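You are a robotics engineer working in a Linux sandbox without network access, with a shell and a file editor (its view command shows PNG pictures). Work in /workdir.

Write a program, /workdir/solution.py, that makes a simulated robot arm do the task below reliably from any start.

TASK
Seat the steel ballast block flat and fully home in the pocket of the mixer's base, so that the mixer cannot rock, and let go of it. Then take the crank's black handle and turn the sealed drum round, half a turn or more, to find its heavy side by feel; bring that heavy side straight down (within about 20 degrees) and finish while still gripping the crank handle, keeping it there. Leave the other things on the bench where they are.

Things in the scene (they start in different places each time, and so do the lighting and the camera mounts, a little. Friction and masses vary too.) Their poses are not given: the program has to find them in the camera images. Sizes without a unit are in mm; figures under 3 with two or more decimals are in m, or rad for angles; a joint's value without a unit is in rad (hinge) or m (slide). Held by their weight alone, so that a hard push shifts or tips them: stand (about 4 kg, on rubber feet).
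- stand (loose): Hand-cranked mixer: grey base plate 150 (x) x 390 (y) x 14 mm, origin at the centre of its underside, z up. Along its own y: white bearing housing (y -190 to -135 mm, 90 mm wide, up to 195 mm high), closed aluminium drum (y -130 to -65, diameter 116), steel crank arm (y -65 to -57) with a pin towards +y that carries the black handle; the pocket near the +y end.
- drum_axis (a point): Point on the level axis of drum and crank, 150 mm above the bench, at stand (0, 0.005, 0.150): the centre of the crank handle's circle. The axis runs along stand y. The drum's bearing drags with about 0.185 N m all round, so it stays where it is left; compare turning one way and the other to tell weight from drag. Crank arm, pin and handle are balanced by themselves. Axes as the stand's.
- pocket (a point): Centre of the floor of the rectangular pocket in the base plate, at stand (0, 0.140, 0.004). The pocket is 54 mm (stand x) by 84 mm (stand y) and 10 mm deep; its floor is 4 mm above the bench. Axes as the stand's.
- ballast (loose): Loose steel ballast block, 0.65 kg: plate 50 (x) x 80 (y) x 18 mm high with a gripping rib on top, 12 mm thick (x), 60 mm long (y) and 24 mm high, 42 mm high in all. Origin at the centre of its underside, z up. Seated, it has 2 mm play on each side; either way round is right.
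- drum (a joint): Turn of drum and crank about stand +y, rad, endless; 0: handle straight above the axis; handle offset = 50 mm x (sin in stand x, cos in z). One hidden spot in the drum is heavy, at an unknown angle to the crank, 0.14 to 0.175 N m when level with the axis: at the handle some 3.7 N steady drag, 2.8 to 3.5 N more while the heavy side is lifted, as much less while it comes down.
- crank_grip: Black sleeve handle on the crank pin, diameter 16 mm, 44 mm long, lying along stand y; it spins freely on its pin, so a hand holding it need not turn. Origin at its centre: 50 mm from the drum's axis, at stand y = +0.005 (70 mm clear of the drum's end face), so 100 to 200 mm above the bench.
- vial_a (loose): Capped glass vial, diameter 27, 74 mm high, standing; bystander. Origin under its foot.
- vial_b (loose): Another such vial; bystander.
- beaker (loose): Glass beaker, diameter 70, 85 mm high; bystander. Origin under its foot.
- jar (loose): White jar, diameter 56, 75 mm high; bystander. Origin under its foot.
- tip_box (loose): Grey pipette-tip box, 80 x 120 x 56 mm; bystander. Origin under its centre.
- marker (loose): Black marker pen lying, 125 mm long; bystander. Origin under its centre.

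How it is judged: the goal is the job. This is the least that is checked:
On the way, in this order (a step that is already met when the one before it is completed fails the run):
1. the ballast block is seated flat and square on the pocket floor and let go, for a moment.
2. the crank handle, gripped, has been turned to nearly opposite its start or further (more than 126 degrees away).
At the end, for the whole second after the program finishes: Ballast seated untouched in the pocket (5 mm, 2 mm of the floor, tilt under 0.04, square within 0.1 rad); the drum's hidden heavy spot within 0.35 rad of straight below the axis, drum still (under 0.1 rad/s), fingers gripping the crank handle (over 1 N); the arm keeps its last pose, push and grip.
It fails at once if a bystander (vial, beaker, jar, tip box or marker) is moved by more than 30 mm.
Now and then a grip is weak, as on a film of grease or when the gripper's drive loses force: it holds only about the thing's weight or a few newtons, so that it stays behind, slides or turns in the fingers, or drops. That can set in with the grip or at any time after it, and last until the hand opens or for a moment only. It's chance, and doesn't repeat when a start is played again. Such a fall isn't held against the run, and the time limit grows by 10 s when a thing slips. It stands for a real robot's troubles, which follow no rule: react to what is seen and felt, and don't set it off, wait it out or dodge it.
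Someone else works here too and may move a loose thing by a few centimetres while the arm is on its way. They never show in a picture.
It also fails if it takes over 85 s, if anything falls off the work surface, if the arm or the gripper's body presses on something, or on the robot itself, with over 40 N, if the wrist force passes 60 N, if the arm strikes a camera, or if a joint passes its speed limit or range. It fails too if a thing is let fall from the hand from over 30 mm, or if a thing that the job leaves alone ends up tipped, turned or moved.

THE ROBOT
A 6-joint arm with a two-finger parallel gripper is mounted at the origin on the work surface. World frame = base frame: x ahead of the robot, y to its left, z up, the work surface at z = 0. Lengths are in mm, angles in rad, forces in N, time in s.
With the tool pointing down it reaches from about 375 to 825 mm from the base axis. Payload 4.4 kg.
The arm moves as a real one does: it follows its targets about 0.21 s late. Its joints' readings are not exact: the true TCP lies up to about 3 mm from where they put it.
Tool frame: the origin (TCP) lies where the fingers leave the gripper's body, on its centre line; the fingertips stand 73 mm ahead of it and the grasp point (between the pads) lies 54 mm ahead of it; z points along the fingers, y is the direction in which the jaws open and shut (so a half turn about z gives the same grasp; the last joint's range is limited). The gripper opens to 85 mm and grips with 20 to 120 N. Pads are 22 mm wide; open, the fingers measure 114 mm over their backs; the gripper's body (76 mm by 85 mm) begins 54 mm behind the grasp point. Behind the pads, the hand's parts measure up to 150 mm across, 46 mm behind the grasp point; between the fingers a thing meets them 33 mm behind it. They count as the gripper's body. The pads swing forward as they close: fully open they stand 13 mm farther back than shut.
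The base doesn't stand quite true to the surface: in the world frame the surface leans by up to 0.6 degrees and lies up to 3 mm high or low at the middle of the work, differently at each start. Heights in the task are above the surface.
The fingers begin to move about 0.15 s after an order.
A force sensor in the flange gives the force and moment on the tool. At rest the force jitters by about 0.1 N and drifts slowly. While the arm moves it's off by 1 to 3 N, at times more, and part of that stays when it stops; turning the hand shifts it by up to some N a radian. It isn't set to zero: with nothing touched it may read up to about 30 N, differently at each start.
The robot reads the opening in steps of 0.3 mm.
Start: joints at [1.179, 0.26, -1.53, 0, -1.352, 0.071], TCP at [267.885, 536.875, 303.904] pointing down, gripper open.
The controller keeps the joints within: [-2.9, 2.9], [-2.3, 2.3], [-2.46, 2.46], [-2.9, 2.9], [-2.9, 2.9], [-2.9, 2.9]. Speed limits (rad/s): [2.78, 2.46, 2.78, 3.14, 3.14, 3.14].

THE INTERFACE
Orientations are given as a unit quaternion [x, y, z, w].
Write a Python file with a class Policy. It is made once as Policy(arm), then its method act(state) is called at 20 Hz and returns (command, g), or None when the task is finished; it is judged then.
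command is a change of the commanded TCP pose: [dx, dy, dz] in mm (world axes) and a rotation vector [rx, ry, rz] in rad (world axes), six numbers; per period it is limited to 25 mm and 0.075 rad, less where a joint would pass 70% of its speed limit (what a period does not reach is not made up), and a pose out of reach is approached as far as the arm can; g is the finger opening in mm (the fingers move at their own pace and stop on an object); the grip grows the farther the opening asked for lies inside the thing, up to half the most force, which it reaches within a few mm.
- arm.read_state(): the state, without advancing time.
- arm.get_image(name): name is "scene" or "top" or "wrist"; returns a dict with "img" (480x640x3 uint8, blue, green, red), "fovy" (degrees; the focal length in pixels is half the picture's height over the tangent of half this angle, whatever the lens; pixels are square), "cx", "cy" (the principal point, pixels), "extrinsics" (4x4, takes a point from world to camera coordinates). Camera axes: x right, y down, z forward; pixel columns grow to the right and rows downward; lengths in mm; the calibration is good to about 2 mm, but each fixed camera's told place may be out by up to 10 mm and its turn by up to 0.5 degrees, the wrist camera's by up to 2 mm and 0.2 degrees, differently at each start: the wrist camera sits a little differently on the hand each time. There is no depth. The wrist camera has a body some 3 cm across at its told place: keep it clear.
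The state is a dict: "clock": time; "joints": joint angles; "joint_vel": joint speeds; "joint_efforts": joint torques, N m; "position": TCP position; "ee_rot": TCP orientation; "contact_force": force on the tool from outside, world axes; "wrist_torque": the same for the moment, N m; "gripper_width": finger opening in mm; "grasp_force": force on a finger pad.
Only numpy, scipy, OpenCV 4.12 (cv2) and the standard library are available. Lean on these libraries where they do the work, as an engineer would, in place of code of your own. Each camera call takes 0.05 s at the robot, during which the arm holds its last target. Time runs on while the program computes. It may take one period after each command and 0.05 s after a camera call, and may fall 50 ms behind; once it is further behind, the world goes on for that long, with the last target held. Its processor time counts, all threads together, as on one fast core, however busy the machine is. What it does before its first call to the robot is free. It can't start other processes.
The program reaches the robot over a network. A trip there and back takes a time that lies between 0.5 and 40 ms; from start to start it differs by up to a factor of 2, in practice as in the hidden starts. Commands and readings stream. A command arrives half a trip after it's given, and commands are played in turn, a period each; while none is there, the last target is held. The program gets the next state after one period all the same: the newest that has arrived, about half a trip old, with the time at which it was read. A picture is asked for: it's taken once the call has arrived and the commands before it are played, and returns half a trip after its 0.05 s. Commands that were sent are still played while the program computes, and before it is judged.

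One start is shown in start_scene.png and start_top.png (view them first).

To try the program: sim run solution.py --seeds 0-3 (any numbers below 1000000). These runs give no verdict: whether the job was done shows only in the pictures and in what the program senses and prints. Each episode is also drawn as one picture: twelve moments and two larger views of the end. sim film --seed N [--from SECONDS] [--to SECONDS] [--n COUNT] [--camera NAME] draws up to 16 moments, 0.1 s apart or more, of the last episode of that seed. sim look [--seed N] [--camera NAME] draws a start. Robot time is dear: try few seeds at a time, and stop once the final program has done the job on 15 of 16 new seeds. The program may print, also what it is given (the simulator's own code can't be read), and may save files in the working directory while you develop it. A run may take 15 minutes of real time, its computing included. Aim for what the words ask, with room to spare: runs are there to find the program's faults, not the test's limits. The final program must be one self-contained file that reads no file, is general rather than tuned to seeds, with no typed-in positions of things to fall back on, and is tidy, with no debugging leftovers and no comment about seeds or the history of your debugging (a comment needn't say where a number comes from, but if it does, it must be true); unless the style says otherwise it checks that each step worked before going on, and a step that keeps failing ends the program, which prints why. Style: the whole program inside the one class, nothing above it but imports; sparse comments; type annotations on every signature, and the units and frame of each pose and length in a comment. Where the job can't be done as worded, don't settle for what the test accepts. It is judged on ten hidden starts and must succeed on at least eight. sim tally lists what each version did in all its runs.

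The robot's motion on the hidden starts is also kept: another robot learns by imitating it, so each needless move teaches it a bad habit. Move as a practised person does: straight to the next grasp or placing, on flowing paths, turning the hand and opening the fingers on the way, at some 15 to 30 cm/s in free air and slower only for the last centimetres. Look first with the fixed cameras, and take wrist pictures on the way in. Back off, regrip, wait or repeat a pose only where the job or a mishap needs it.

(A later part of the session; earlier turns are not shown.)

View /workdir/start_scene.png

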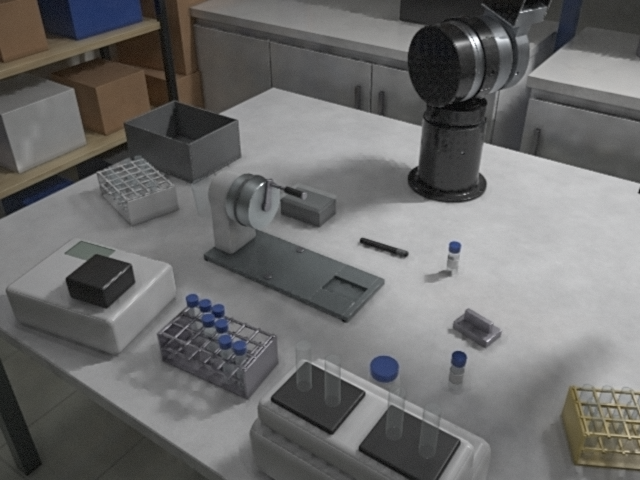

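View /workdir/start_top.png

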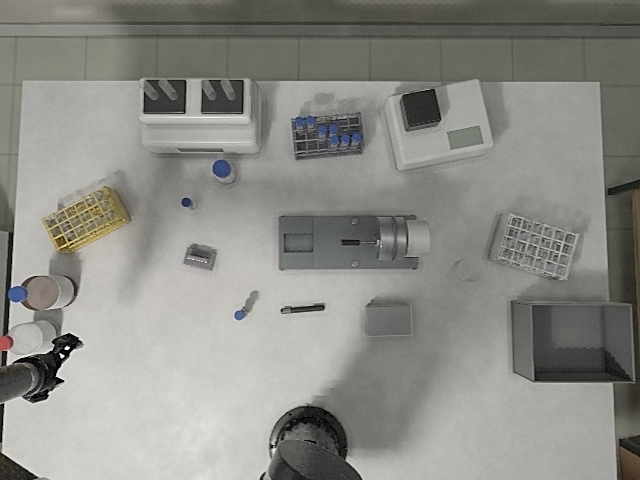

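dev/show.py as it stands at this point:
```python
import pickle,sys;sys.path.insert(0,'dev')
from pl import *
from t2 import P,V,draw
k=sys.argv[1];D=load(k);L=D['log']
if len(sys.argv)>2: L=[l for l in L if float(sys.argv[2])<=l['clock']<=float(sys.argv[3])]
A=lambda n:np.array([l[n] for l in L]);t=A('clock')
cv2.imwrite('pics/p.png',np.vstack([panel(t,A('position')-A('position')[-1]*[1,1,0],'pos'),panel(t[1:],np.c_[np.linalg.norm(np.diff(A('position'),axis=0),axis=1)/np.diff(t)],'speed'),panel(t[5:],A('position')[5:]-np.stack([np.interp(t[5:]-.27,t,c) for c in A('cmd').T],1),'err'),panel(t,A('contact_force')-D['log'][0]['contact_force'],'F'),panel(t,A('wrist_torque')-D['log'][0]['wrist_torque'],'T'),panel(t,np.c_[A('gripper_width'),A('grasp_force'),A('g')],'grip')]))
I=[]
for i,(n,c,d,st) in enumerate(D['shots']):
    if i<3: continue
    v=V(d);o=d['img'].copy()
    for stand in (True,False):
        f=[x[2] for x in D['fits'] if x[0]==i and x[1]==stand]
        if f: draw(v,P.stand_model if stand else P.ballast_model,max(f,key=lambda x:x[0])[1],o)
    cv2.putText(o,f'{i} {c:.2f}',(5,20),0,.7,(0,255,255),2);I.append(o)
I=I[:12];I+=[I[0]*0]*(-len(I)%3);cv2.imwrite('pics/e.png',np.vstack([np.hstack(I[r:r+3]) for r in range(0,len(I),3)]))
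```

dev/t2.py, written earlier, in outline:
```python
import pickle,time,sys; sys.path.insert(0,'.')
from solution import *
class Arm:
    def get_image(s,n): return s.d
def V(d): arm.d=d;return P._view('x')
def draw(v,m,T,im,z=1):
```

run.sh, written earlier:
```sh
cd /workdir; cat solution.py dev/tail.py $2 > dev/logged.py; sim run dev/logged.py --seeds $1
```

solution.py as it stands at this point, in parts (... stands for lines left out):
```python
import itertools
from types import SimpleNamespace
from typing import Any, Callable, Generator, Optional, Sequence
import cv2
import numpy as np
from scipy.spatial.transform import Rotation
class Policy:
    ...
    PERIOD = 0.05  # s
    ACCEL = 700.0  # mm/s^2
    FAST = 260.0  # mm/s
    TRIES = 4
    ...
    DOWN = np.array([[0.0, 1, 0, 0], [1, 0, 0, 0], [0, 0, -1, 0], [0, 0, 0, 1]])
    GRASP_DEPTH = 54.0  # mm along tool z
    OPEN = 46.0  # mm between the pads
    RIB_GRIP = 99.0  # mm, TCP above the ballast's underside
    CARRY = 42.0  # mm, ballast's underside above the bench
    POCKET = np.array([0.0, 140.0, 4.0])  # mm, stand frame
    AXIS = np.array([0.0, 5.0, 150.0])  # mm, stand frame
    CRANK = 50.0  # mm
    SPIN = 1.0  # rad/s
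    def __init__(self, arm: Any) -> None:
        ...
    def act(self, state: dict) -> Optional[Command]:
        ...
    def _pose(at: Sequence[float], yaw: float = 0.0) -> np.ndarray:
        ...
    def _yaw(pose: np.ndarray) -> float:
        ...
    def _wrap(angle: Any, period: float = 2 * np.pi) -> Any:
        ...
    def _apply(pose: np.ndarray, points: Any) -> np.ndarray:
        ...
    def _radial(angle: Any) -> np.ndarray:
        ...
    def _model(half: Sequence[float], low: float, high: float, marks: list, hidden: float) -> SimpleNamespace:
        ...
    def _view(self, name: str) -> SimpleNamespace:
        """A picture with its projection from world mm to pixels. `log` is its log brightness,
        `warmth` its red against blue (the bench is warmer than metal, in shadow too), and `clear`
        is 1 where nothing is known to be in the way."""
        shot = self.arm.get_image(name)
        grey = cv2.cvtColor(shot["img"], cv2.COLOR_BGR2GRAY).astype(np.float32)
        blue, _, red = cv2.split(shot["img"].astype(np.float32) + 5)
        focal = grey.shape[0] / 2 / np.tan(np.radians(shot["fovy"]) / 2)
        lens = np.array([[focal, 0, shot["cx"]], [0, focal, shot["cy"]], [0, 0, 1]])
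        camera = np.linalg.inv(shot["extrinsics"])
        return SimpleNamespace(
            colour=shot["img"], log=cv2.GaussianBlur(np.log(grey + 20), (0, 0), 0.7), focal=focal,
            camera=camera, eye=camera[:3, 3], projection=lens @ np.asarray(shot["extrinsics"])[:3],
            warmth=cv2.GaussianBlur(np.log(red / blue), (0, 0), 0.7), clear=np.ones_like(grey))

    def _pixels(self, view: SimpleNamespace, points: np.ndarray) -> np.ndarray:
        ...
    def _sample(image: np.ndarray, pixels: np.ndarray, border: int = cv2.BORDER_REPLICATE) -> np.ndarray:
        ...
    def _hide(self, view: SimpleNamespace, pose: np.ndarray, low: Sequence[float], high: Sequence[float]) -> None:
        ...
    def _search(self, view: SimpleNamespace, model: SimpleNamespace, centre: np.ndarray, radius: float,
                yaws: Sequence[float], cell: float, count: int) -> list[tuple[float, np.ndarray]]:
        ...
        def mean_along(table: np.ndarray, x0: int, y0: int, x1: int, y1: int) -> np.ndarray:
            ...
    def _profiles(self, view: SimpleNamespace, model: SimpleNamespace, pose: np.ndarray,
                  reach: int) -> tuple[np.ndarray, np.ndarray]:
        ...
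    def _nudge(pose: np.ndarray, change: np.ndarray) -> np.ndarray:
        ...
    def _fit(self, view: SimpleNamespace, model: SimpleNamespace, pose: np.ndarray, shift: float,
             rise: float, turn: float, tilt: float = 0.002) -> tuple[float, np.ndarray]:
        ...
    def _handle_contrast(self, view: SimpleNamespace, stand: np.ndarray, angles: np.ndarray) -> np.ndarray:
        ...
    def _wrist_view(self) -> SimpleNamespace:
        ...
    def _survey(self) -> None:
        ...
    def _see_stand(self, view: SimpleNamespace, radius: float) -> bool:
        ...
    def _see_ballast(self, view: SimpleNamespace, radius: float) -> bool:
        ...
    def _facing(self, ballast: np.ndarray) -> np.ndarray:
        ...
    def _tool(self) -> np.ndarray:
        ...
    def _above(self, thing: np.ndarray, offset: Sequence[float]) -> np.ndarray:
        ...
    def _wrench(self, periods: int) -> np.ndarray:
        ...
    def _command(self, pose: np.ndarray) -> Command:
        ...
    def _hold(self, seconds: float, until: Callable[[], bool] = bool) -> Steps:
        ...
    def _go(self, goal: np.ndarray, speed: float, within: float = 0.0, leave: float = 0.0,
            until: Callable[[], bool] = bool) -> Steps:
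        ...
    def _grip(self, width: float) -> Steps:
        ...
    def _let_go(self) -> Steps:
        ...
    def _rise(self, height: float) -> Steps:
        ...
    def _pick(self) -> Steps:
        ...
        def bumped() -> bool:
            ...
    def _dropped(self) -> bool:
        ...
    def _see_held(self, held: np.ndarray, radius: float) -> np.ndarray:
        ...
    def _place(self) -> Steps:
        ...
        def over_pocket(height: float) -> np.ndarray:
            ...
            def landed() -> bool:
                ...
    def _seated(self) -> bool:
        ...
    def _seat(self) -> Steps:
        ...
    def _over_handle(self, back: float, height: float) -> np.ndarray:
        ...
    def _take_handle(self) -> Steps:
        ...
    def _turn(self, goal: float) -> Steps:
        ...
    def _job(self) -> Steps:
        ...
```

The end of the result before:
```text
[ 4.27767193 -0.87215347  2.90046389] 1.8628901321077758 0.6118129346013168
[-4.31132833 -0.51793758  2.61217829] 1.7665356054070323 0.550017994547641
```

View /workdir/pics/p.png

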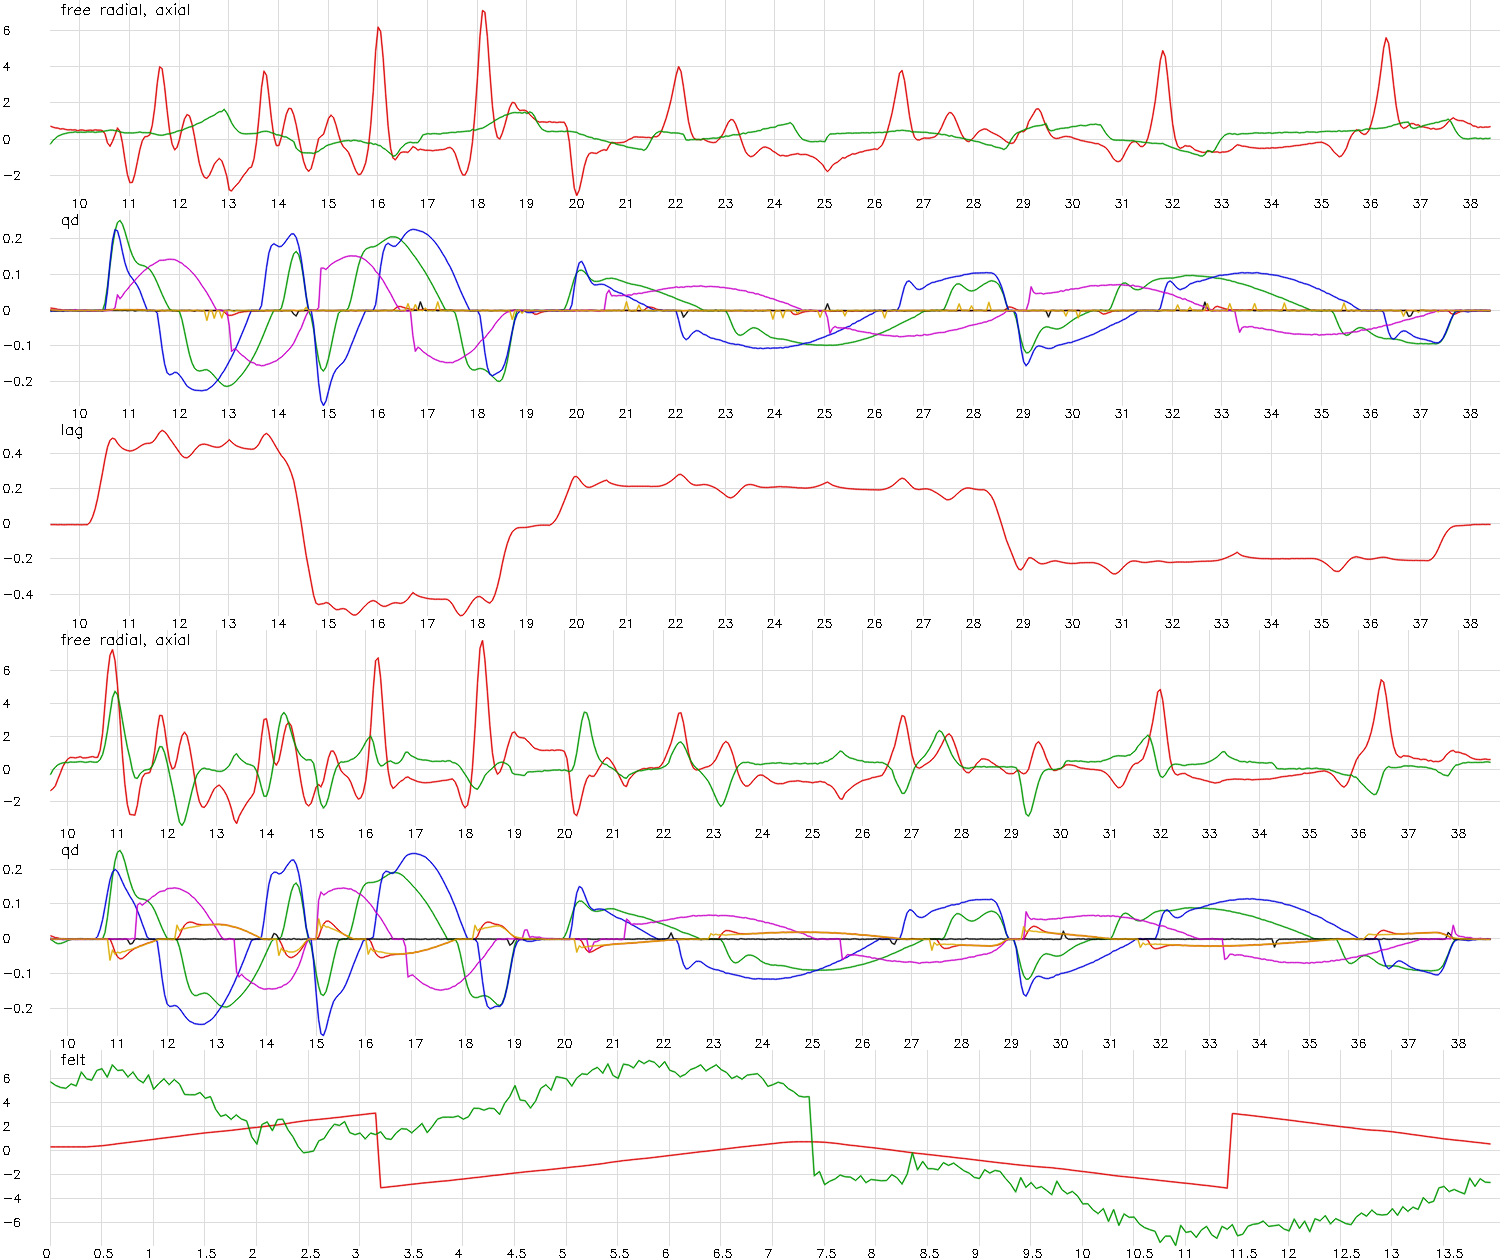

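```bash
cd /workdir; cat > dev/x1.py <<'E'

class Policy(Policy):
    def _job(s):
        s.target=s._tool();s._survey();yield from s._seat();yield from s._take_handle()
        axes=s.stand[:3,:3];centre=s.target[:3,3]-50*axes@s._radial(s.angle);soft=np.zeros(3)
        for i in range(12):
            centre+=(s._wrench(1)-s.zero)[:3]*.2*.05;p=s.target.copy();p[:3,3]=centre+50*axes@s._radial(s.angle);yield s._command(p)
        rate=0
        for g,ki,kp,om in ((0,.15,0,1),(0,.35,0,1),(0,.15,.08,1),(0,.3,.16,1),(0,.1,.25,1),(14.5,.15,.08,1),(15.3,.15,.08,1),(0,.15,.08,1.6),(0,.15,.08,.65)):
            s.opening=g;F=[];n=int(2*np.pi/om/.05);fe=[]
            for i in range(n):
                rate+=np.clip(om-rate,-.1,.1);s.angle+=rate*.05
                at=axes.T@(s.state['position']-centre);a=np.arctan2(at[0],at[2]);f=axes.T@(s._wrench(1)-s.zero)[:3];r=s._radial(a)
                side=r*(f@r)+(0,f[1],0);F.append([f@r,f[1],f[0],np.linalg.norm(f)]);fe.append((a,-f@s._radial(a+np.pi/2)))
                centre+=axes@side*ki*.05;soft+=(axes@side*kp-soft)*.6
                p=s.target.copy();p[:3,3]=centre+soft+50*axes@s._radial(s.angle);yield s._command(p)
            F=np.array(F);fe=np.array(fe);X=np.c_[np.ones(n),np.sin(fe[:,0]),np.cos(fe[:,0])];w=np.linalg.lstsq(X,fe[:,1],rcond=None)[0]
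            s.say(g,ki,kp,om,'grip',round(s.state['grasp_force']),s.state['gripper_width'],'rms',np.sqrt((F**2).mean(0)),'max',abs(F).max(0),w,np.array([np.arctan2(w[2],w[1]),np.std(X@w-fe[:,1])]))
E
bash dev/run.sh 4-4 dev/x1.py; python3 dev/show.py 2
```

View /workdir/pics/p.png

```text
seed 4: stopped at 39.98 s: the force at the wrist passed 60 N (39.98 s, 0.2 s of it while the program computed)
  peaks (forces smoothed over 0.04 s; joint_speed as a share of its limit): {'wrist_N': 60.41, 'joint_speed': 0.2}
  printed:
    log 2
     1.84 ballast True 0.91 [494.56343037 310.90160287  -4.22880408] yaw -0.449 tilt [ 0.00061044 -0.00032106]
     2.38 ballast True 0.97 [493.7  311.96  -4.47] yaw -0.453 tilt [-0. -0.]
     3.67 pick True 10.647 61
     5.07 stand True 0.81 [648.    66.49   2.18] -0.252
     5.07 held 0.87 (array([ 2.6 ,  0.14, 94.07]), array([0.01, 0.  , 0.  ]))
     5.65 stand True 0.87 [647.87  67.75   4.13] -0.256
     5.65 held 0.80 (array([ 2.43,  0.01, 94.36]), array([0.01, 0.  , 0.  ]))
     8.48 place True [-0.26 -2.39 93.6 ]
     9.48 stand True 0.95 [648.01  67.97   4.03] -0.257
     9.48 seated True 0.90 [-0.68  0.11 -1.49] yaw -0.013 tilt [0.   0.03]
    11.66 handle True 0.54 -> 0.59 14.196 58
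    18.51 0 0.15 0 1 grip 60 14.196 rms [11.98  8.29  8.13 15.46] max [22.89 19.35 22.19 23.19] [ 4.61 -3.16 -0.32] [-3.04  0.62]
    24.76 0 0.35 0 1 grip 61 14.196 rms [ 7.87  7.66  7.12 12.1 ] max [19.38 19.64 19.4  23.57] [ 4.53 -3.25 -0.71] [-2.93  0.51]
    31.01 0 0.15 0.08 1 grip 60 14.196 rms [ 9.02  8.28  6.44 13.22] max [21.08 20.73 18.63 23.64] [ 4.26 -3.57 -0.59] [-2.98  0.45]
    37.26 0 0.3 0.16 1 grip 67 14.196 rms [16.75  7.38  8.68 19.41] max [44.57 18.4  29.13 45.95] [ 5.25 -4.55 -1.64] [-2.79  1.68]
seed 4 drawn, picture: /workdir/pics/film_18_4.png
1 run
```

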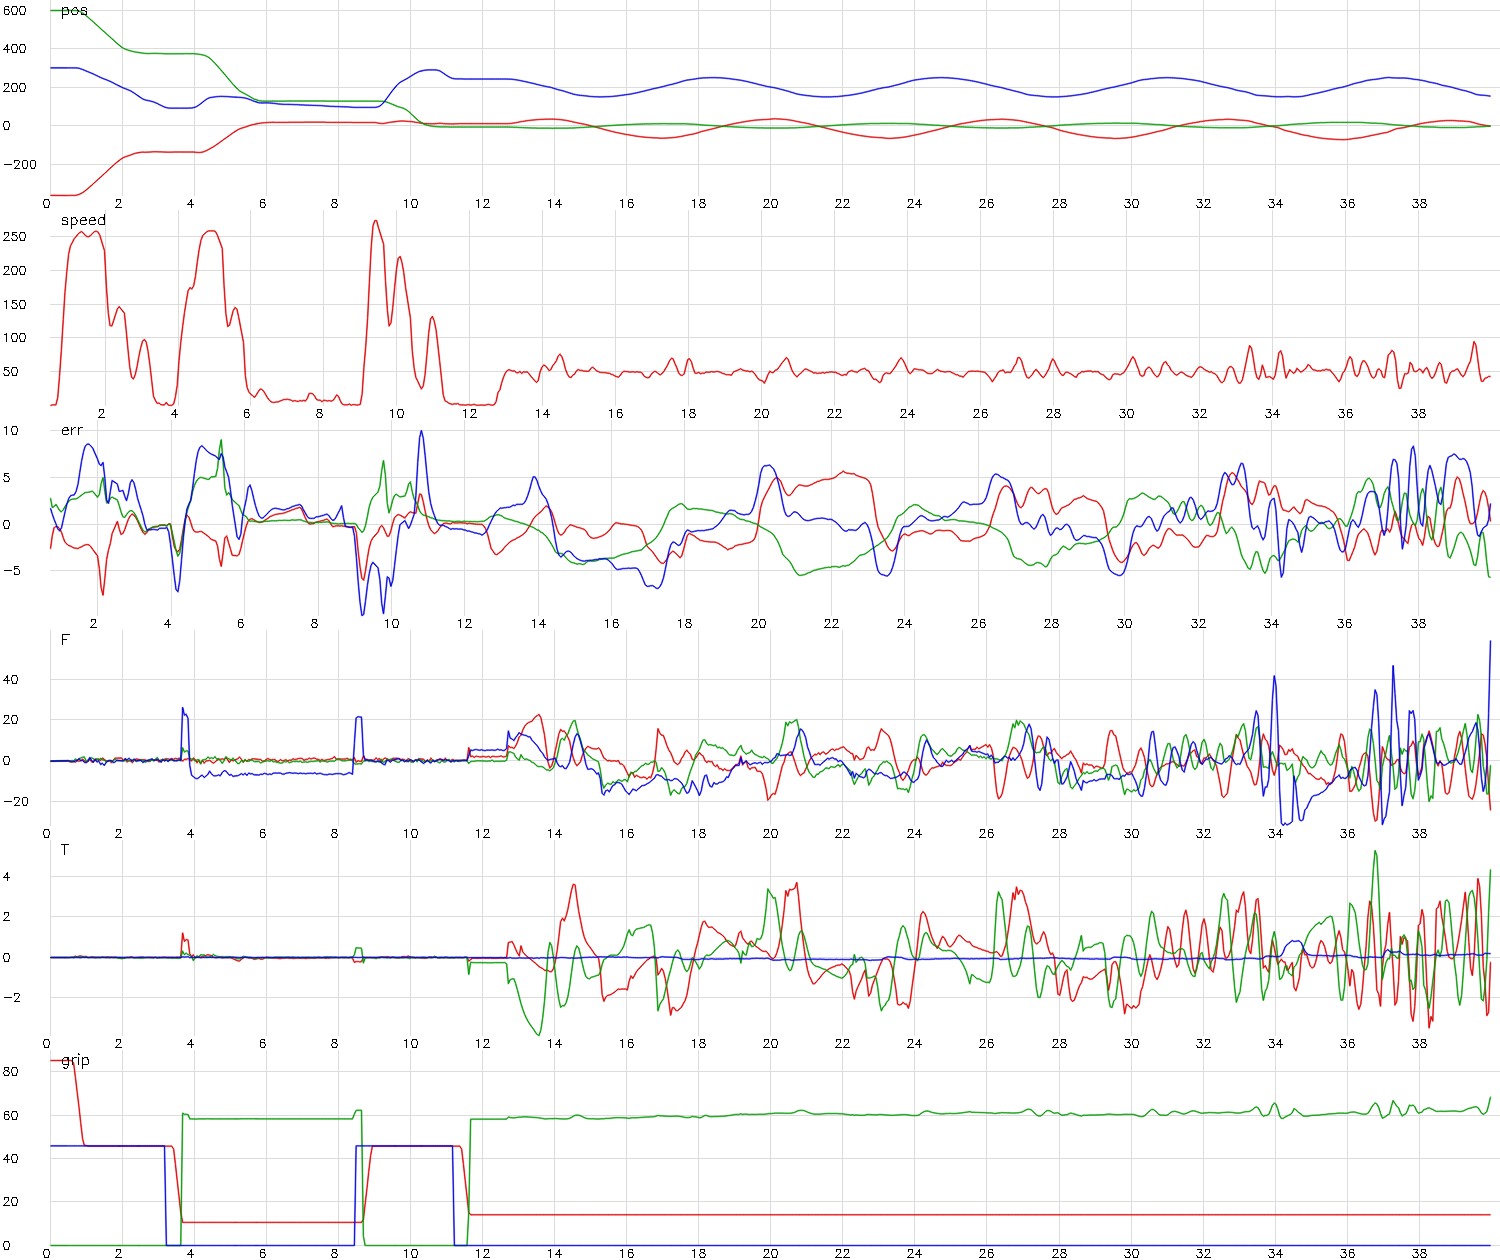

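```bash
cd /workdir; sed -i 's/for g,ki,kp,om in .*/for g,ki,kp,om in ((14.5,.3,.03,1),(15.2,.3,.03,1),(15.6,.3,.03,1),(0,.3,.03,1),(0,.3,.03,.6),(0,.3,.03,1.5),(0,.5,.03,1)):/' dev/x1.py; bash dev/run.sh 5-5 dev/x1.py; python3 dev/show.py 3
```

View /workdir/pics/p.png

```text
seed 5: ran (59.48 s, 0.18 s of it while the program computed)
  peaks (forces smoothed over 0.04 s; joint_speed as a share of its limit): {'wrist_N': 24.87, 'joint_speed': 0.32}
  printed:
    log 3
     1.64 ballast True 0.79 [434.77244077 313.38175264  -1.35421598] yaw -0.631 tilt [-0.00043976  0.00011718]
     2.17 ballast True 0.86 [434.41 314.26  -1.13] yaw -0.643 tilt [-0.  0.]
     3.39 pick True 10.647 62
     4.79 stand True 0.77 [620.38 113.44   3.66] -0.132
     4.79 held 0.94 (array([ -0.13,  -0.34, 101.24]), array([ 0., -0., -0.]))
     5.28 stand True 0.81 [620.96 113.42   3.56] -0.129
     5.28 held 0.86 (array([  0.02,  -0.3 , 101.05]), array([ 0., -0., -0.]))
     8.66 place True [ 0.38  0.31 96.35]
     9.61 stand True 0.88 [620.59 113.48   1.89] -0.134
     9.61 seated True 0.97 [ 1.11 -0.67 -3.54] yaw 0.007 tilt [ 0.02 -0.03]
    11.71 handle True -0.59 -> -0.60 14.469000000000001 49
    18.56 14.5 0.3 0.03 1 grip 37 14.742 rms [ 8.12  6.88  6.82 11.73] max [20.21 19.62 18.69 22.17] [ 4.01  0.79 -3.59] [-1.35  1.26]
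    24.81 15.2 0.3 0.03 1 grip 17 15.288000000000002 rms [ 8.5   7.42  6.74 12.33] max [18.35 20.47 16.78 21.13] [ 4.41  0.29 -3.17] [-1.48  0.42]
    31.06 15.6 0.3 0.03 1 grip 8 15.561000000000002 rms [ 8.15  6.44  7.17 11.7 ] max [17.94 16.58 17.95 19.79] [ 4.67 -0.1  -3.55] [-1.6   0.88]
    37.31 0 0.3 0.03 1 grip 0 0.0 rms [7.32 1.39 9.09 9.79] max [17.8   5.71 21.68 23.98] [ 3.07 -2.1  -4.14] [-2.04  4.48]
    47.76 0 0.3 0.03 0.6 grip 0 0.0 rms [1.54 0.71 1.56 1.83] max [11.4   3.66 11.38 12.39] [ 0.3  -0.1   0.18] [2.05 0.6 ]
    51.91 0 0.3 0.03 1.5 grip 1 -0.0 rms [0.54 0.52 0.58 1.01] max [1.4  1.74 1.79 2.05] [ 0.42 -0.16  0.33] [2.02 0.45]
    58.16 0 0.5 0.03 1 grip 0 -0.0 rms [1.09 0.7  1.15 1.48] max [7.86 4.4  7.84 8.41] [ 0.42 -0.17  0.34] [2.03 0.53]
seed 5 drawn, picture: /workdir/pics/film_19_5.png
1 run
```

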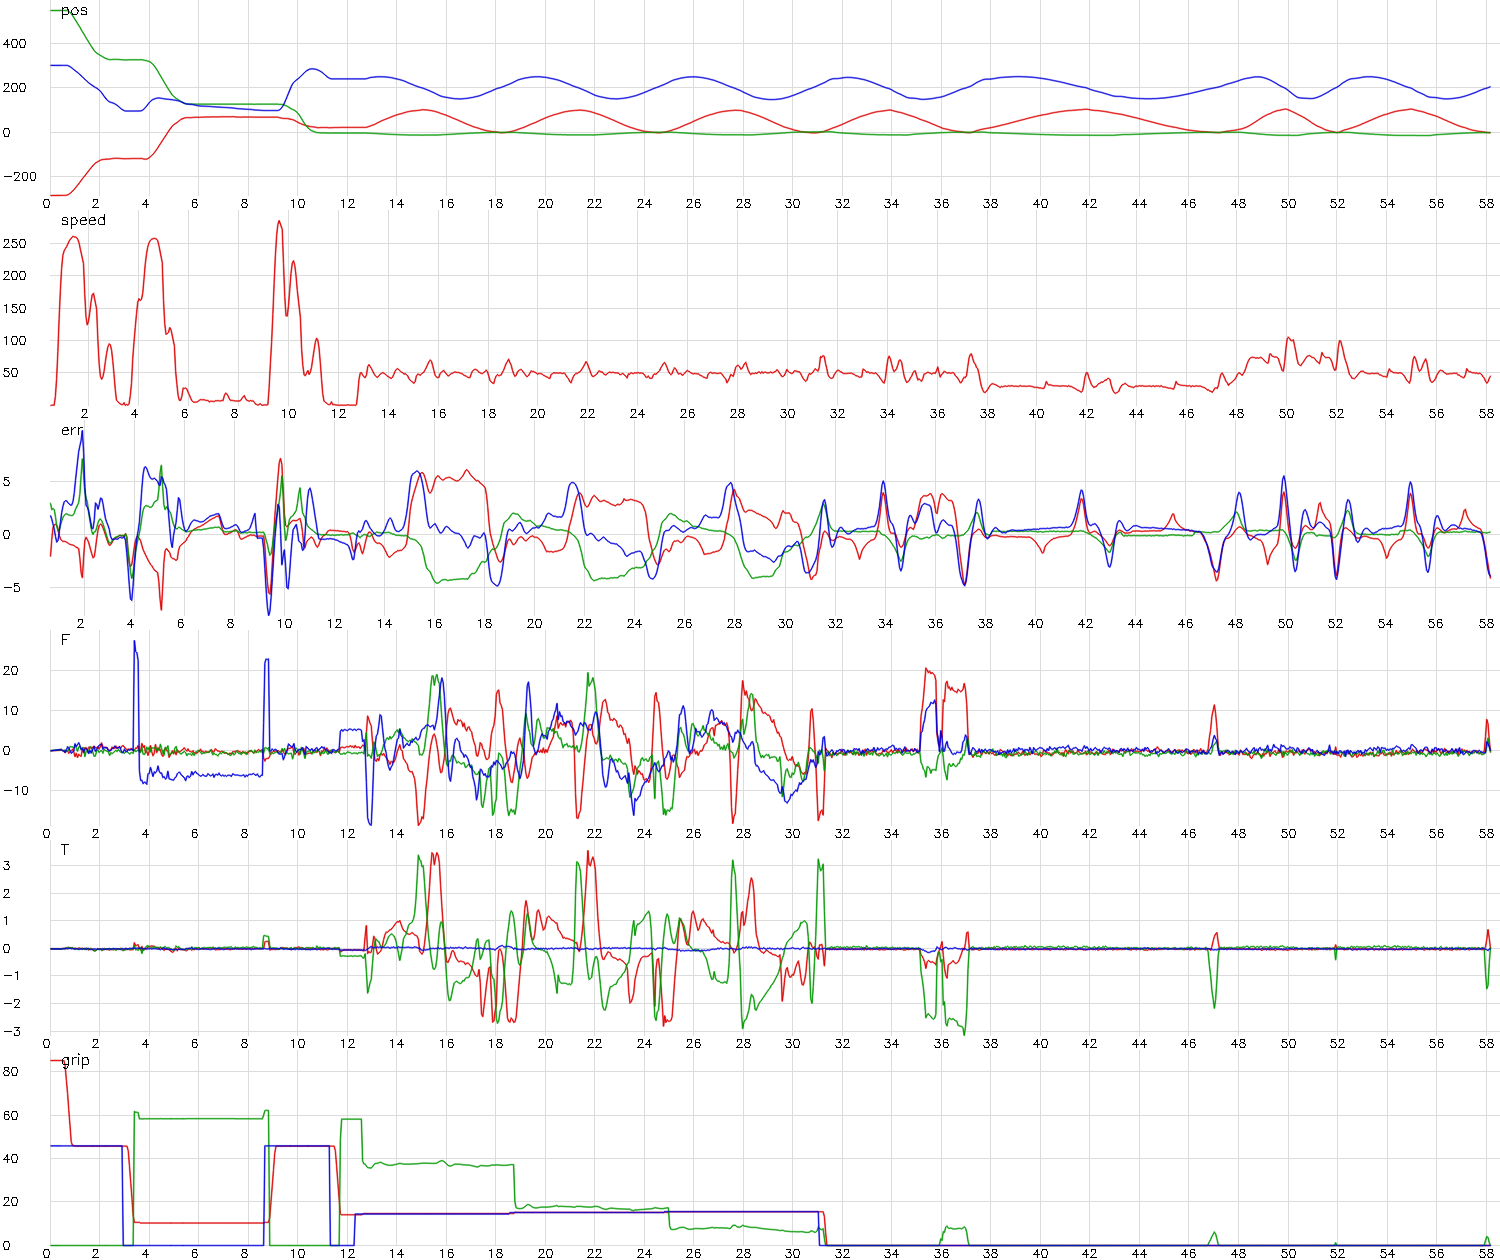

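```bash
cd /workdir; python3 - <<'E'
s=open('dev/x1.py').read()
import re
s=re.sub(r'for g,ki,kp,om in .*','for g,ki,kp,om in ((0,.3,.03,1),(0,.3,.03,.7),(0,.5,.03,.7),(4,.4,.03,.8),(-4,.4,.03,.8)):',s)
s=s.replace("s.opening=g;F=[]","Q=[];F=[]").replace("side=r*(f@r)","Q.append(axes.T@s._apply(s._tool(),(0,0,54)));side=r*(f@r-g)")
s=s.replace("            s.say(g","            Q=np.array(Q);c=np.linalg.lstsq(np.c_[2*Q[:,::2],np.ones(n)],(Q[:,::2]**2).sum(1),rcond=None)[0];R=np.linalg.norm(Q[:,::2]-c[:2],axis=1);s.say('circle',np.r_[c[:2],R.mean(),R.min(),R.max(),Q[:,1].mean(),np.ptp(Q[:,1])],'Fr',np.array([F[:,0].min(),F[:,0].max()]))\n            s.say(g")
open('dev/x1.py','w').write(s)
E
bash dev/run.sh 6-6 dev/x1.py; python3 dev/show.py 4
```

View /workdir/pics/p.png

```text
seed 6: stopped at 3.45 s: the force at the wrist passed 60 N (3.45 s, 0.19 s of it while the program computed)
  peaks (forces smoothed over 0.04 s; joint_speed as a share of its limit): {'wrist_N': 65.75, 'joint_speed': 0.33}
  printed:
    log 4
     2.66 ballast True 0.52 [731.29852519 233.02433506  -9.25814656] yaw -0.373 tilt [ 4.92743029e-06 -3.40809022e-05]
seed 6 drawn, picture: /workdir/pics/film_20_6.png
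1 run
```

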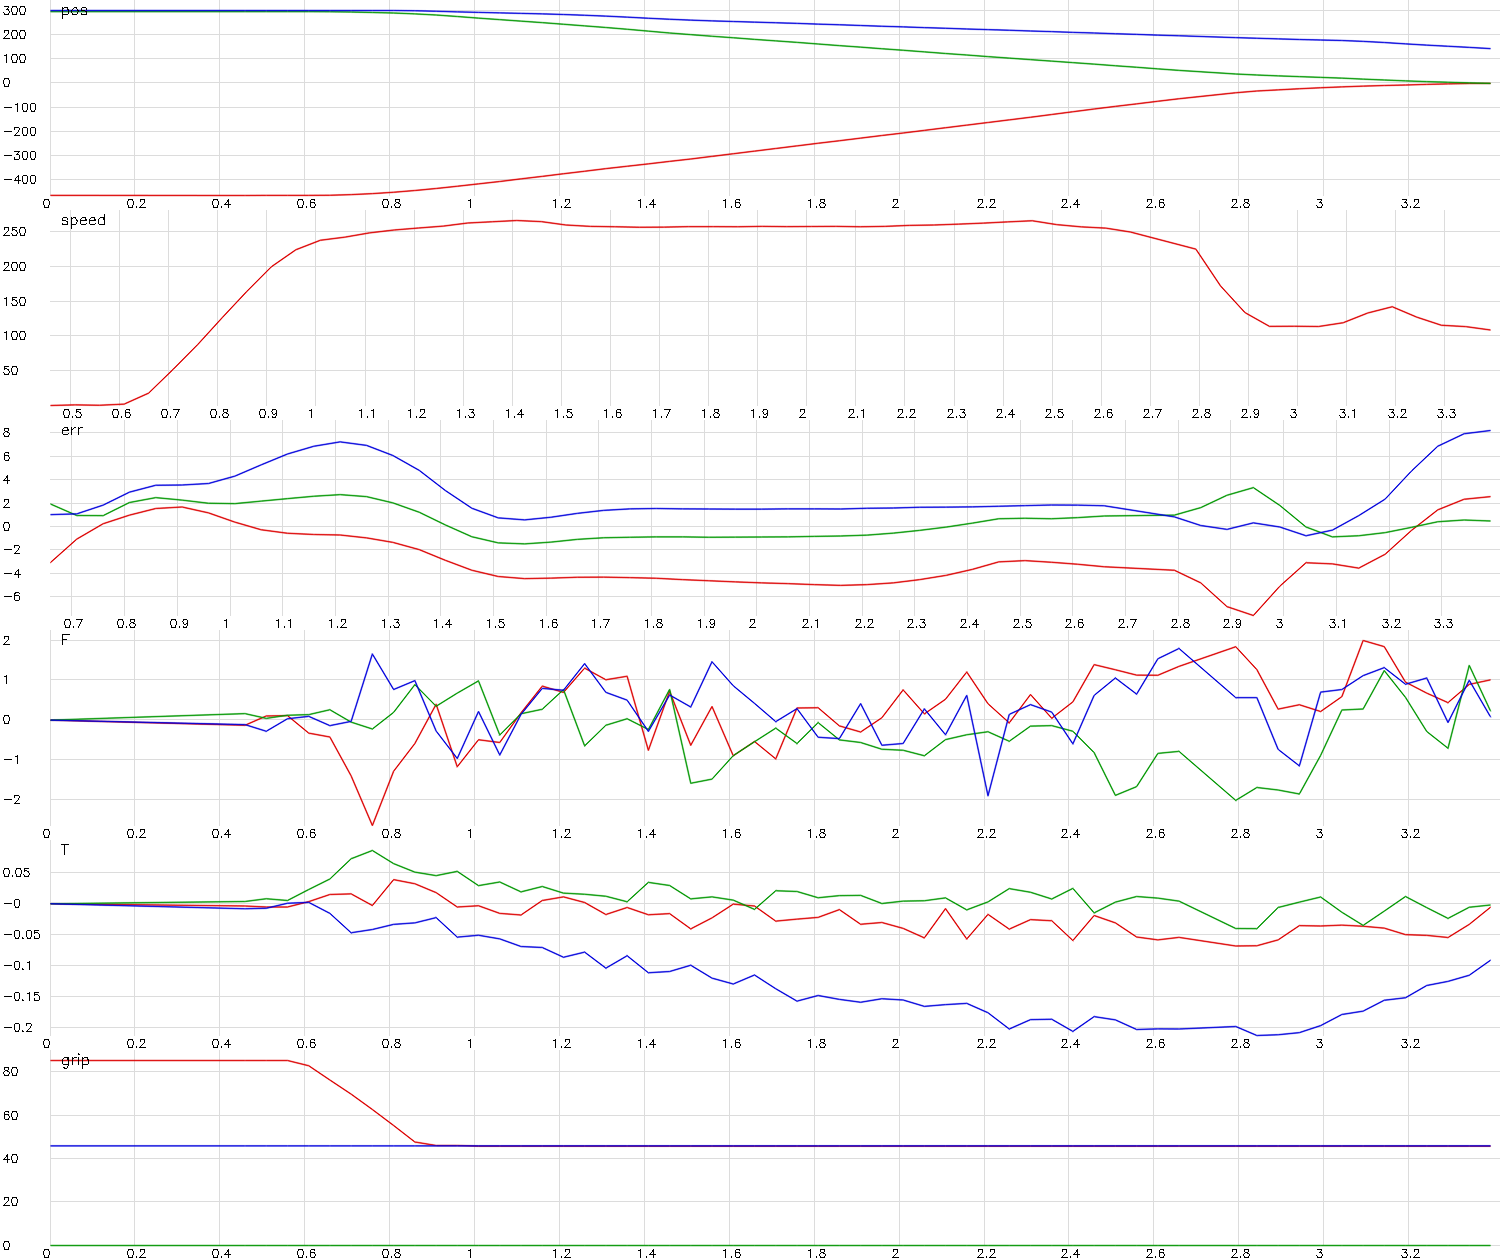

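```bash
cd /workdir; cat > dev/t4.py <<'E'
import sys,glob;sys.path.insert(0,'dev')
from t2 import *
for k in range(12):
    d=pickle.load(open(f'data/g{k}.pkl','rb'));top,scene=V(d['top']),V(d['scene']);self=P
    below = top.eye - top.camera[:3, 2] * top.eye[2] / top.camera[2, 2]
    S=P._search(top,P.stand_model,below,300,np.radians(np.arange(-90,90,4)),4,1)[0][1];S2=P._search(scene,P.stand_model,S[:3,3],45,[P._yaw(S)],2.5,1)[0][1]
    busy = np.minimum(cv2.magnitude(cv2.Sobel(top.log, -1, 1, 0), cv2.Sobel(top.log, -1, 0, 1)), 1)
    ring = [(x, y, 0) for x in range(-60, 61, 5) for y in range(-75, 76, 5) if abs(x) > 40 or abs(y) > 55]
    face=[(x,y,18) for x in range(-25,26,5) for y in range(-40,41,5)]
    o=[]
    for score,pose in P._search(top,P.ballast_model,below,420,np.radians(np.arange(-90,90,9)),2.8,25):
        if np.all(np.abs(self._apply(np.linalg.inv(S), pose[:3, 3])[:2]) < (85, 205)):continue
        a2,T=P._search(scene,P.ballast_model,pose[:3,3]+S2[:3,3]-S[:3,3],14,[P._yaw(pose)],2.,1)[0]
        w=P._sample(top.warmth,P._pixels(top,P._apply(pose,face)))-np.median(top.warmth)
        o.append([score,a2,P._sample(busy,P._pixels(top,P._apply(pose,ring))).mean(),w.mean(),w.std(),*pose[:2,3]])
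    o=np.array(o);o=o[np.argsort(-(o[:,0]+o[:,1]-2*o[:,2]))];keep=[]
    for r in o:
        if all(np.linalg.norm(r[-2:]-q[-2:])>30 for q in keep):keep.append(r)
    print(k,len(o));print(np.array(keep[:4]))
E
OMP_NUM_THREADS=1 python3 dev/t4.py
```

```text
0 25
[[   1.57    1.11    0.05   -0.05    0.02  531.23  366.19]
 [   1.32    0.94    0.24   -0.22    0.22  854.94 -121.84]
 [   1.36    0.67    0.15   -0.34    0.3   754.6   268.67]
 [   1.3     0.8     0.31   -0.25    0.22  907.13   14.  ]]
1 25
[[  1.28   0.71   0.16  -0.34   0.32 740.13 273.39]
 [  1.34   0.79   0.31  -0.27   0.21 890.14  11.18]
 [  1.31   0.76   0.33  -0.28   0.22 842.3  -93.22]
 [  1.42   0.82   0.42  -0.29   0.22 867.74 -67.22]]
2 25
[[   1.33    1.14    0.05   -0.03    0.01  438.6   313.07]
 [   1.29    0.64    0.26   -0.23    0.19  768.09  248.53]
 [   1.34    0.8     0.39   -0.28    0.22  852.43 -115.26]
 [   1.31    0.6     0.35   -0.18    0.19  889.41    9.97]]
3 25
[[   1.36    0.81    0.05   -0.02    0.01  505.83  350.66]
 [   1.33    0.97    0.33   -0.27    0.23  859.04 -105.22]
 [   1.32    0.48    0.22   -0.27    0.25  769.81  269.95]
 [   1.32    0.57    0.39   -0.25    0.22  910.27   -2.17]]
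4 25
[[   1.39    1.14    0.07   -0.05    0.02  495.14  314.14]
 [   1.45    0.56    0.13   -0.3     0.27  778.97  269.18]
 [   1.37    0.9     0.35   -0.29    0.2   848.11 -110.91]
 [   1.32    0.76    0.35   -0.28    0.22  893.77   -5.22]]
5 25
[[   1.62    1.2     0.06   -0.04    0.01  438.47  315.04]
 [   1.33    0.83    0.19   -0.34    0.32  747.07  271.21]
 [   1.29    0.85    0.36   -0.23    0.21  895.52   10.57]
 [   1.27    0.81    0.34   -0.28    0.23  843.76 -107.7 ]]
6 25
[[   1.25    0.77    0.13   -0.24    0.23  740.84  246.51]
 [   1.23    0.93    0.31   -0.2     0.16  845.39 -101.23]
 [   1.22    0.77    0.24   -0.17    0.16  895.12   14.37]
 [   1.33    0.91    0.37   -0.22    0.17  869.24  -54.93]]
7 25
[[   1.26    0.71    0.23   -0.32    0.27  748.49  266.16]
 [   1.4     0.99    0.53   -0.24    0.19  868.45  -56.46]
 [   1.28    0.85    0.41   -0.24    0.2   847.8  -105.08]
 [   1.24    0.69    0.45   -0.2     0.18  903.73  -36.28]]
8 25
[[   1.67    1.31    0.06   -0.07    0.02  527.38  311.43]
 [   1.4     0.99    0.25   -0.21    0.15  880.08 -128.63]
 [   1.28    0.93    0.25   -0.2     0.17  846.46 -131.12]
 [   1.45    0.95    0.4    -0.27    0.16  873.37  -59.81]]
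9 25
[[   1.71    1.55    0.04   -0.06    0.02  522.7   365.56]
 [   1.42    0.66    0.2    -0.3     0.28  769.39  276.51]
 [   1.32    0.79    0.33   -0.27    0.2   909.72    0.09]
 [   1.4     0.83    0.4    -0.34    0.19  876.12 -100.71]]
10 25
[[   1.35    1.11    0.06   -0.03    0.01  433.21  359.89]
 [   1.31    0.87    0.12   -0.37    0.34  731.47  263.83]
 [   1.39    0.61    0.17   -0.36    0.35  761.17  272.81]
 [   1.26    0.83    0.26   -0.2     0.2   867.29 -119.75]]
11 25
[[   1.55    1.33    0.07   -0.06    0.02  486.82  294.05]
 [   1.4     0.93    0.28   -0.3     0.22  839.75 -107.39]
 [   1.38    0.87    0.29   -0.25    0.21  877.05 -117.41]
 [   1.33    0.91    0.3    -0.29    0.21  899.45   -2.61]]
```

```bash
cd /workdir; python3 - <<'E'
s=open('solution.py').read()
s=s.replace('''        focal = grey''','''        warmth = cv2.GaussianBlur(np.log(red / blue), (0, 0), 0.7)
        coloured = np.abs(cv2.blur(warmth, (5, 5)) - np.median(warmth[::8, ::8])) > 0.3
        focal = grey''')
s=s.replace("warmth=cv2.GaussianBlur(np.log(red / blue), (0, 0), 0.7), clear=np.ones_like(grey))","warmth=warmth, clear=1 - cv2.dilate(coloured.astype(np.float32), np.ones((11, 11))))")
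s=s.replace("colour=shot[\"img\"], ","").replace("is 1 where nothing is known to be in the way.","is 0 on what is to be ignored, such as coloured things.")
open('solution.py','w').write(s)
s=open('dev/t4.py').read().replace("    o=[]\n","    o=[];P._hide(top,S,(-75,-195,0),(75,195,14))\n").replace("2.8,25","2.8,8")
open('dev/t4.py','w').write(s)
E
OMP_NUM_THREADS=1 python3 dev/t4.py
```

```text
0 8
[[   1.57    1.11    0.05   -0.05    0.02  531.23  366.19]
 [   1.04    0.56    0.11   -0.05    0.01  346.66 -188.17]
 [   1.04    0.45    0.13   -0.04    0.01  355.01 -263.37]
 [   1.05    0.35    0.31   -0.02    0.01  977.16 -320.77]]
1 8
[[  1.26   1.21   0.05  -0.03   0.01 457.9  334.37]
 [  0.96   0.59   0.27  -0.05   0.01 818.42  23.81]
 [  1.12   0.34   0.38   0.01   0.02 976.94 237.98]]
2 8
[[   1.33    1.14    0.05   -0.03    0.01  438.6   313.07]
 [   1.06    0.42    0.11   -0.05    0.01  351.81 -183.23]
 [   1.16    0.37    0.34   -0.02    0.01  970.64 -327.63]
 [   1.05    0.4     0.4    -0.02    0.01  965.01  233.97]]
3 8
[[   1.36    0.81    0.05   -0.02    0.01  505.83  350.66]
 [   1.05    0.44    0.35    0.01    0.01  968.47 -348.7 ]
 [   1.      0.37    0.33    0.01    0.01  981.12 -321.18]
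 [   1.11    0.39    0.51    0.01    0.01  991.78  226.22]]
4 8
[[   1.39    1.14    0.07   -0.05    0.02  495.14  314.14]
 [   1.13    0.61    0.14   -0.05    0.01  332.94 -178.47]
 [   1.12    0.44    0.13   -0.05    0.01  339.37 -248.82]
 [   1.23    0.36    0.27   -0.01    0.01  958.79 -317.48]]
5 8
[[   1.62    1.2     0.06   -0.04    0.01  438.47  315.04]
 [   1.01    0.55    0.27   -0.05    0.02  824.16    1.5 ]
 [   0.98    0.4     0.36   -0.01    0.01  962.35 -321.86]]
6 8
[[   0.94    0.32    0.13   -0.03    0.01  348.36 -256.49]
 [   0.87    0.52    0.19    0.01    0.01  987.78  166.79]
 [   0.87    0.51    0.33    0.02    0.01  953.52 -336.41]
 [   0.9     0.34    0.26    0.01    0.01  987.78  225.59]]
7 8
[[   1.17    1.17    0.06   -0.03    0.01  460.63  357.9 ]
 [   1.      0.55    0.1    -0.05    0.01  338.51 -182.91]
 [   1.15    0.32    0.3    -0.01    0.01  972.65 -320.61]
 [   1.01    0.31    0.29   -0.02    0.    939.47 -325.86]]
8 8
[[   1.67    1.31    0.06   -0.07    0.02  527.38  311.43]
 [   1.22    0.61    0.24   -0.06    0.01  338.57 -211.01]
 [   1.15    0.32    0.39   -0.02    0.01  967.81 -324.51]]
9 8
[[   1.71    1.55    0.04   -0.06    0.02  522.7   365.56]
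 [   1.08    0.44    0.36   -0.02    0.01  977.58 -313.42]
 [   1.13    0.33    0.44   -0.02    0.01  990.92  226.89]
 [   1.08    0.08    0.41   -0.01    0.04  979.72  338.89]]
10 8
[[   1.35    1.11    0.06   -0.03    0.01  433.21  359.89]
 [   1.22    0.61    0.19   -0.04    0.01  331.56 -176.88]
 [   1.11    0.39    0.16   -0.04    0.01  335.29 -245.75]
 [   1.29    0.4     0.34   -0.01    0.01  957.41 -315.89]]
11 8
[[  1.55   1.33   0.07  -0.06   0.02 486.82 294.05]
 [  1.09   0.72   0.21  -0.09   0.03 835.05  19.79]]
```

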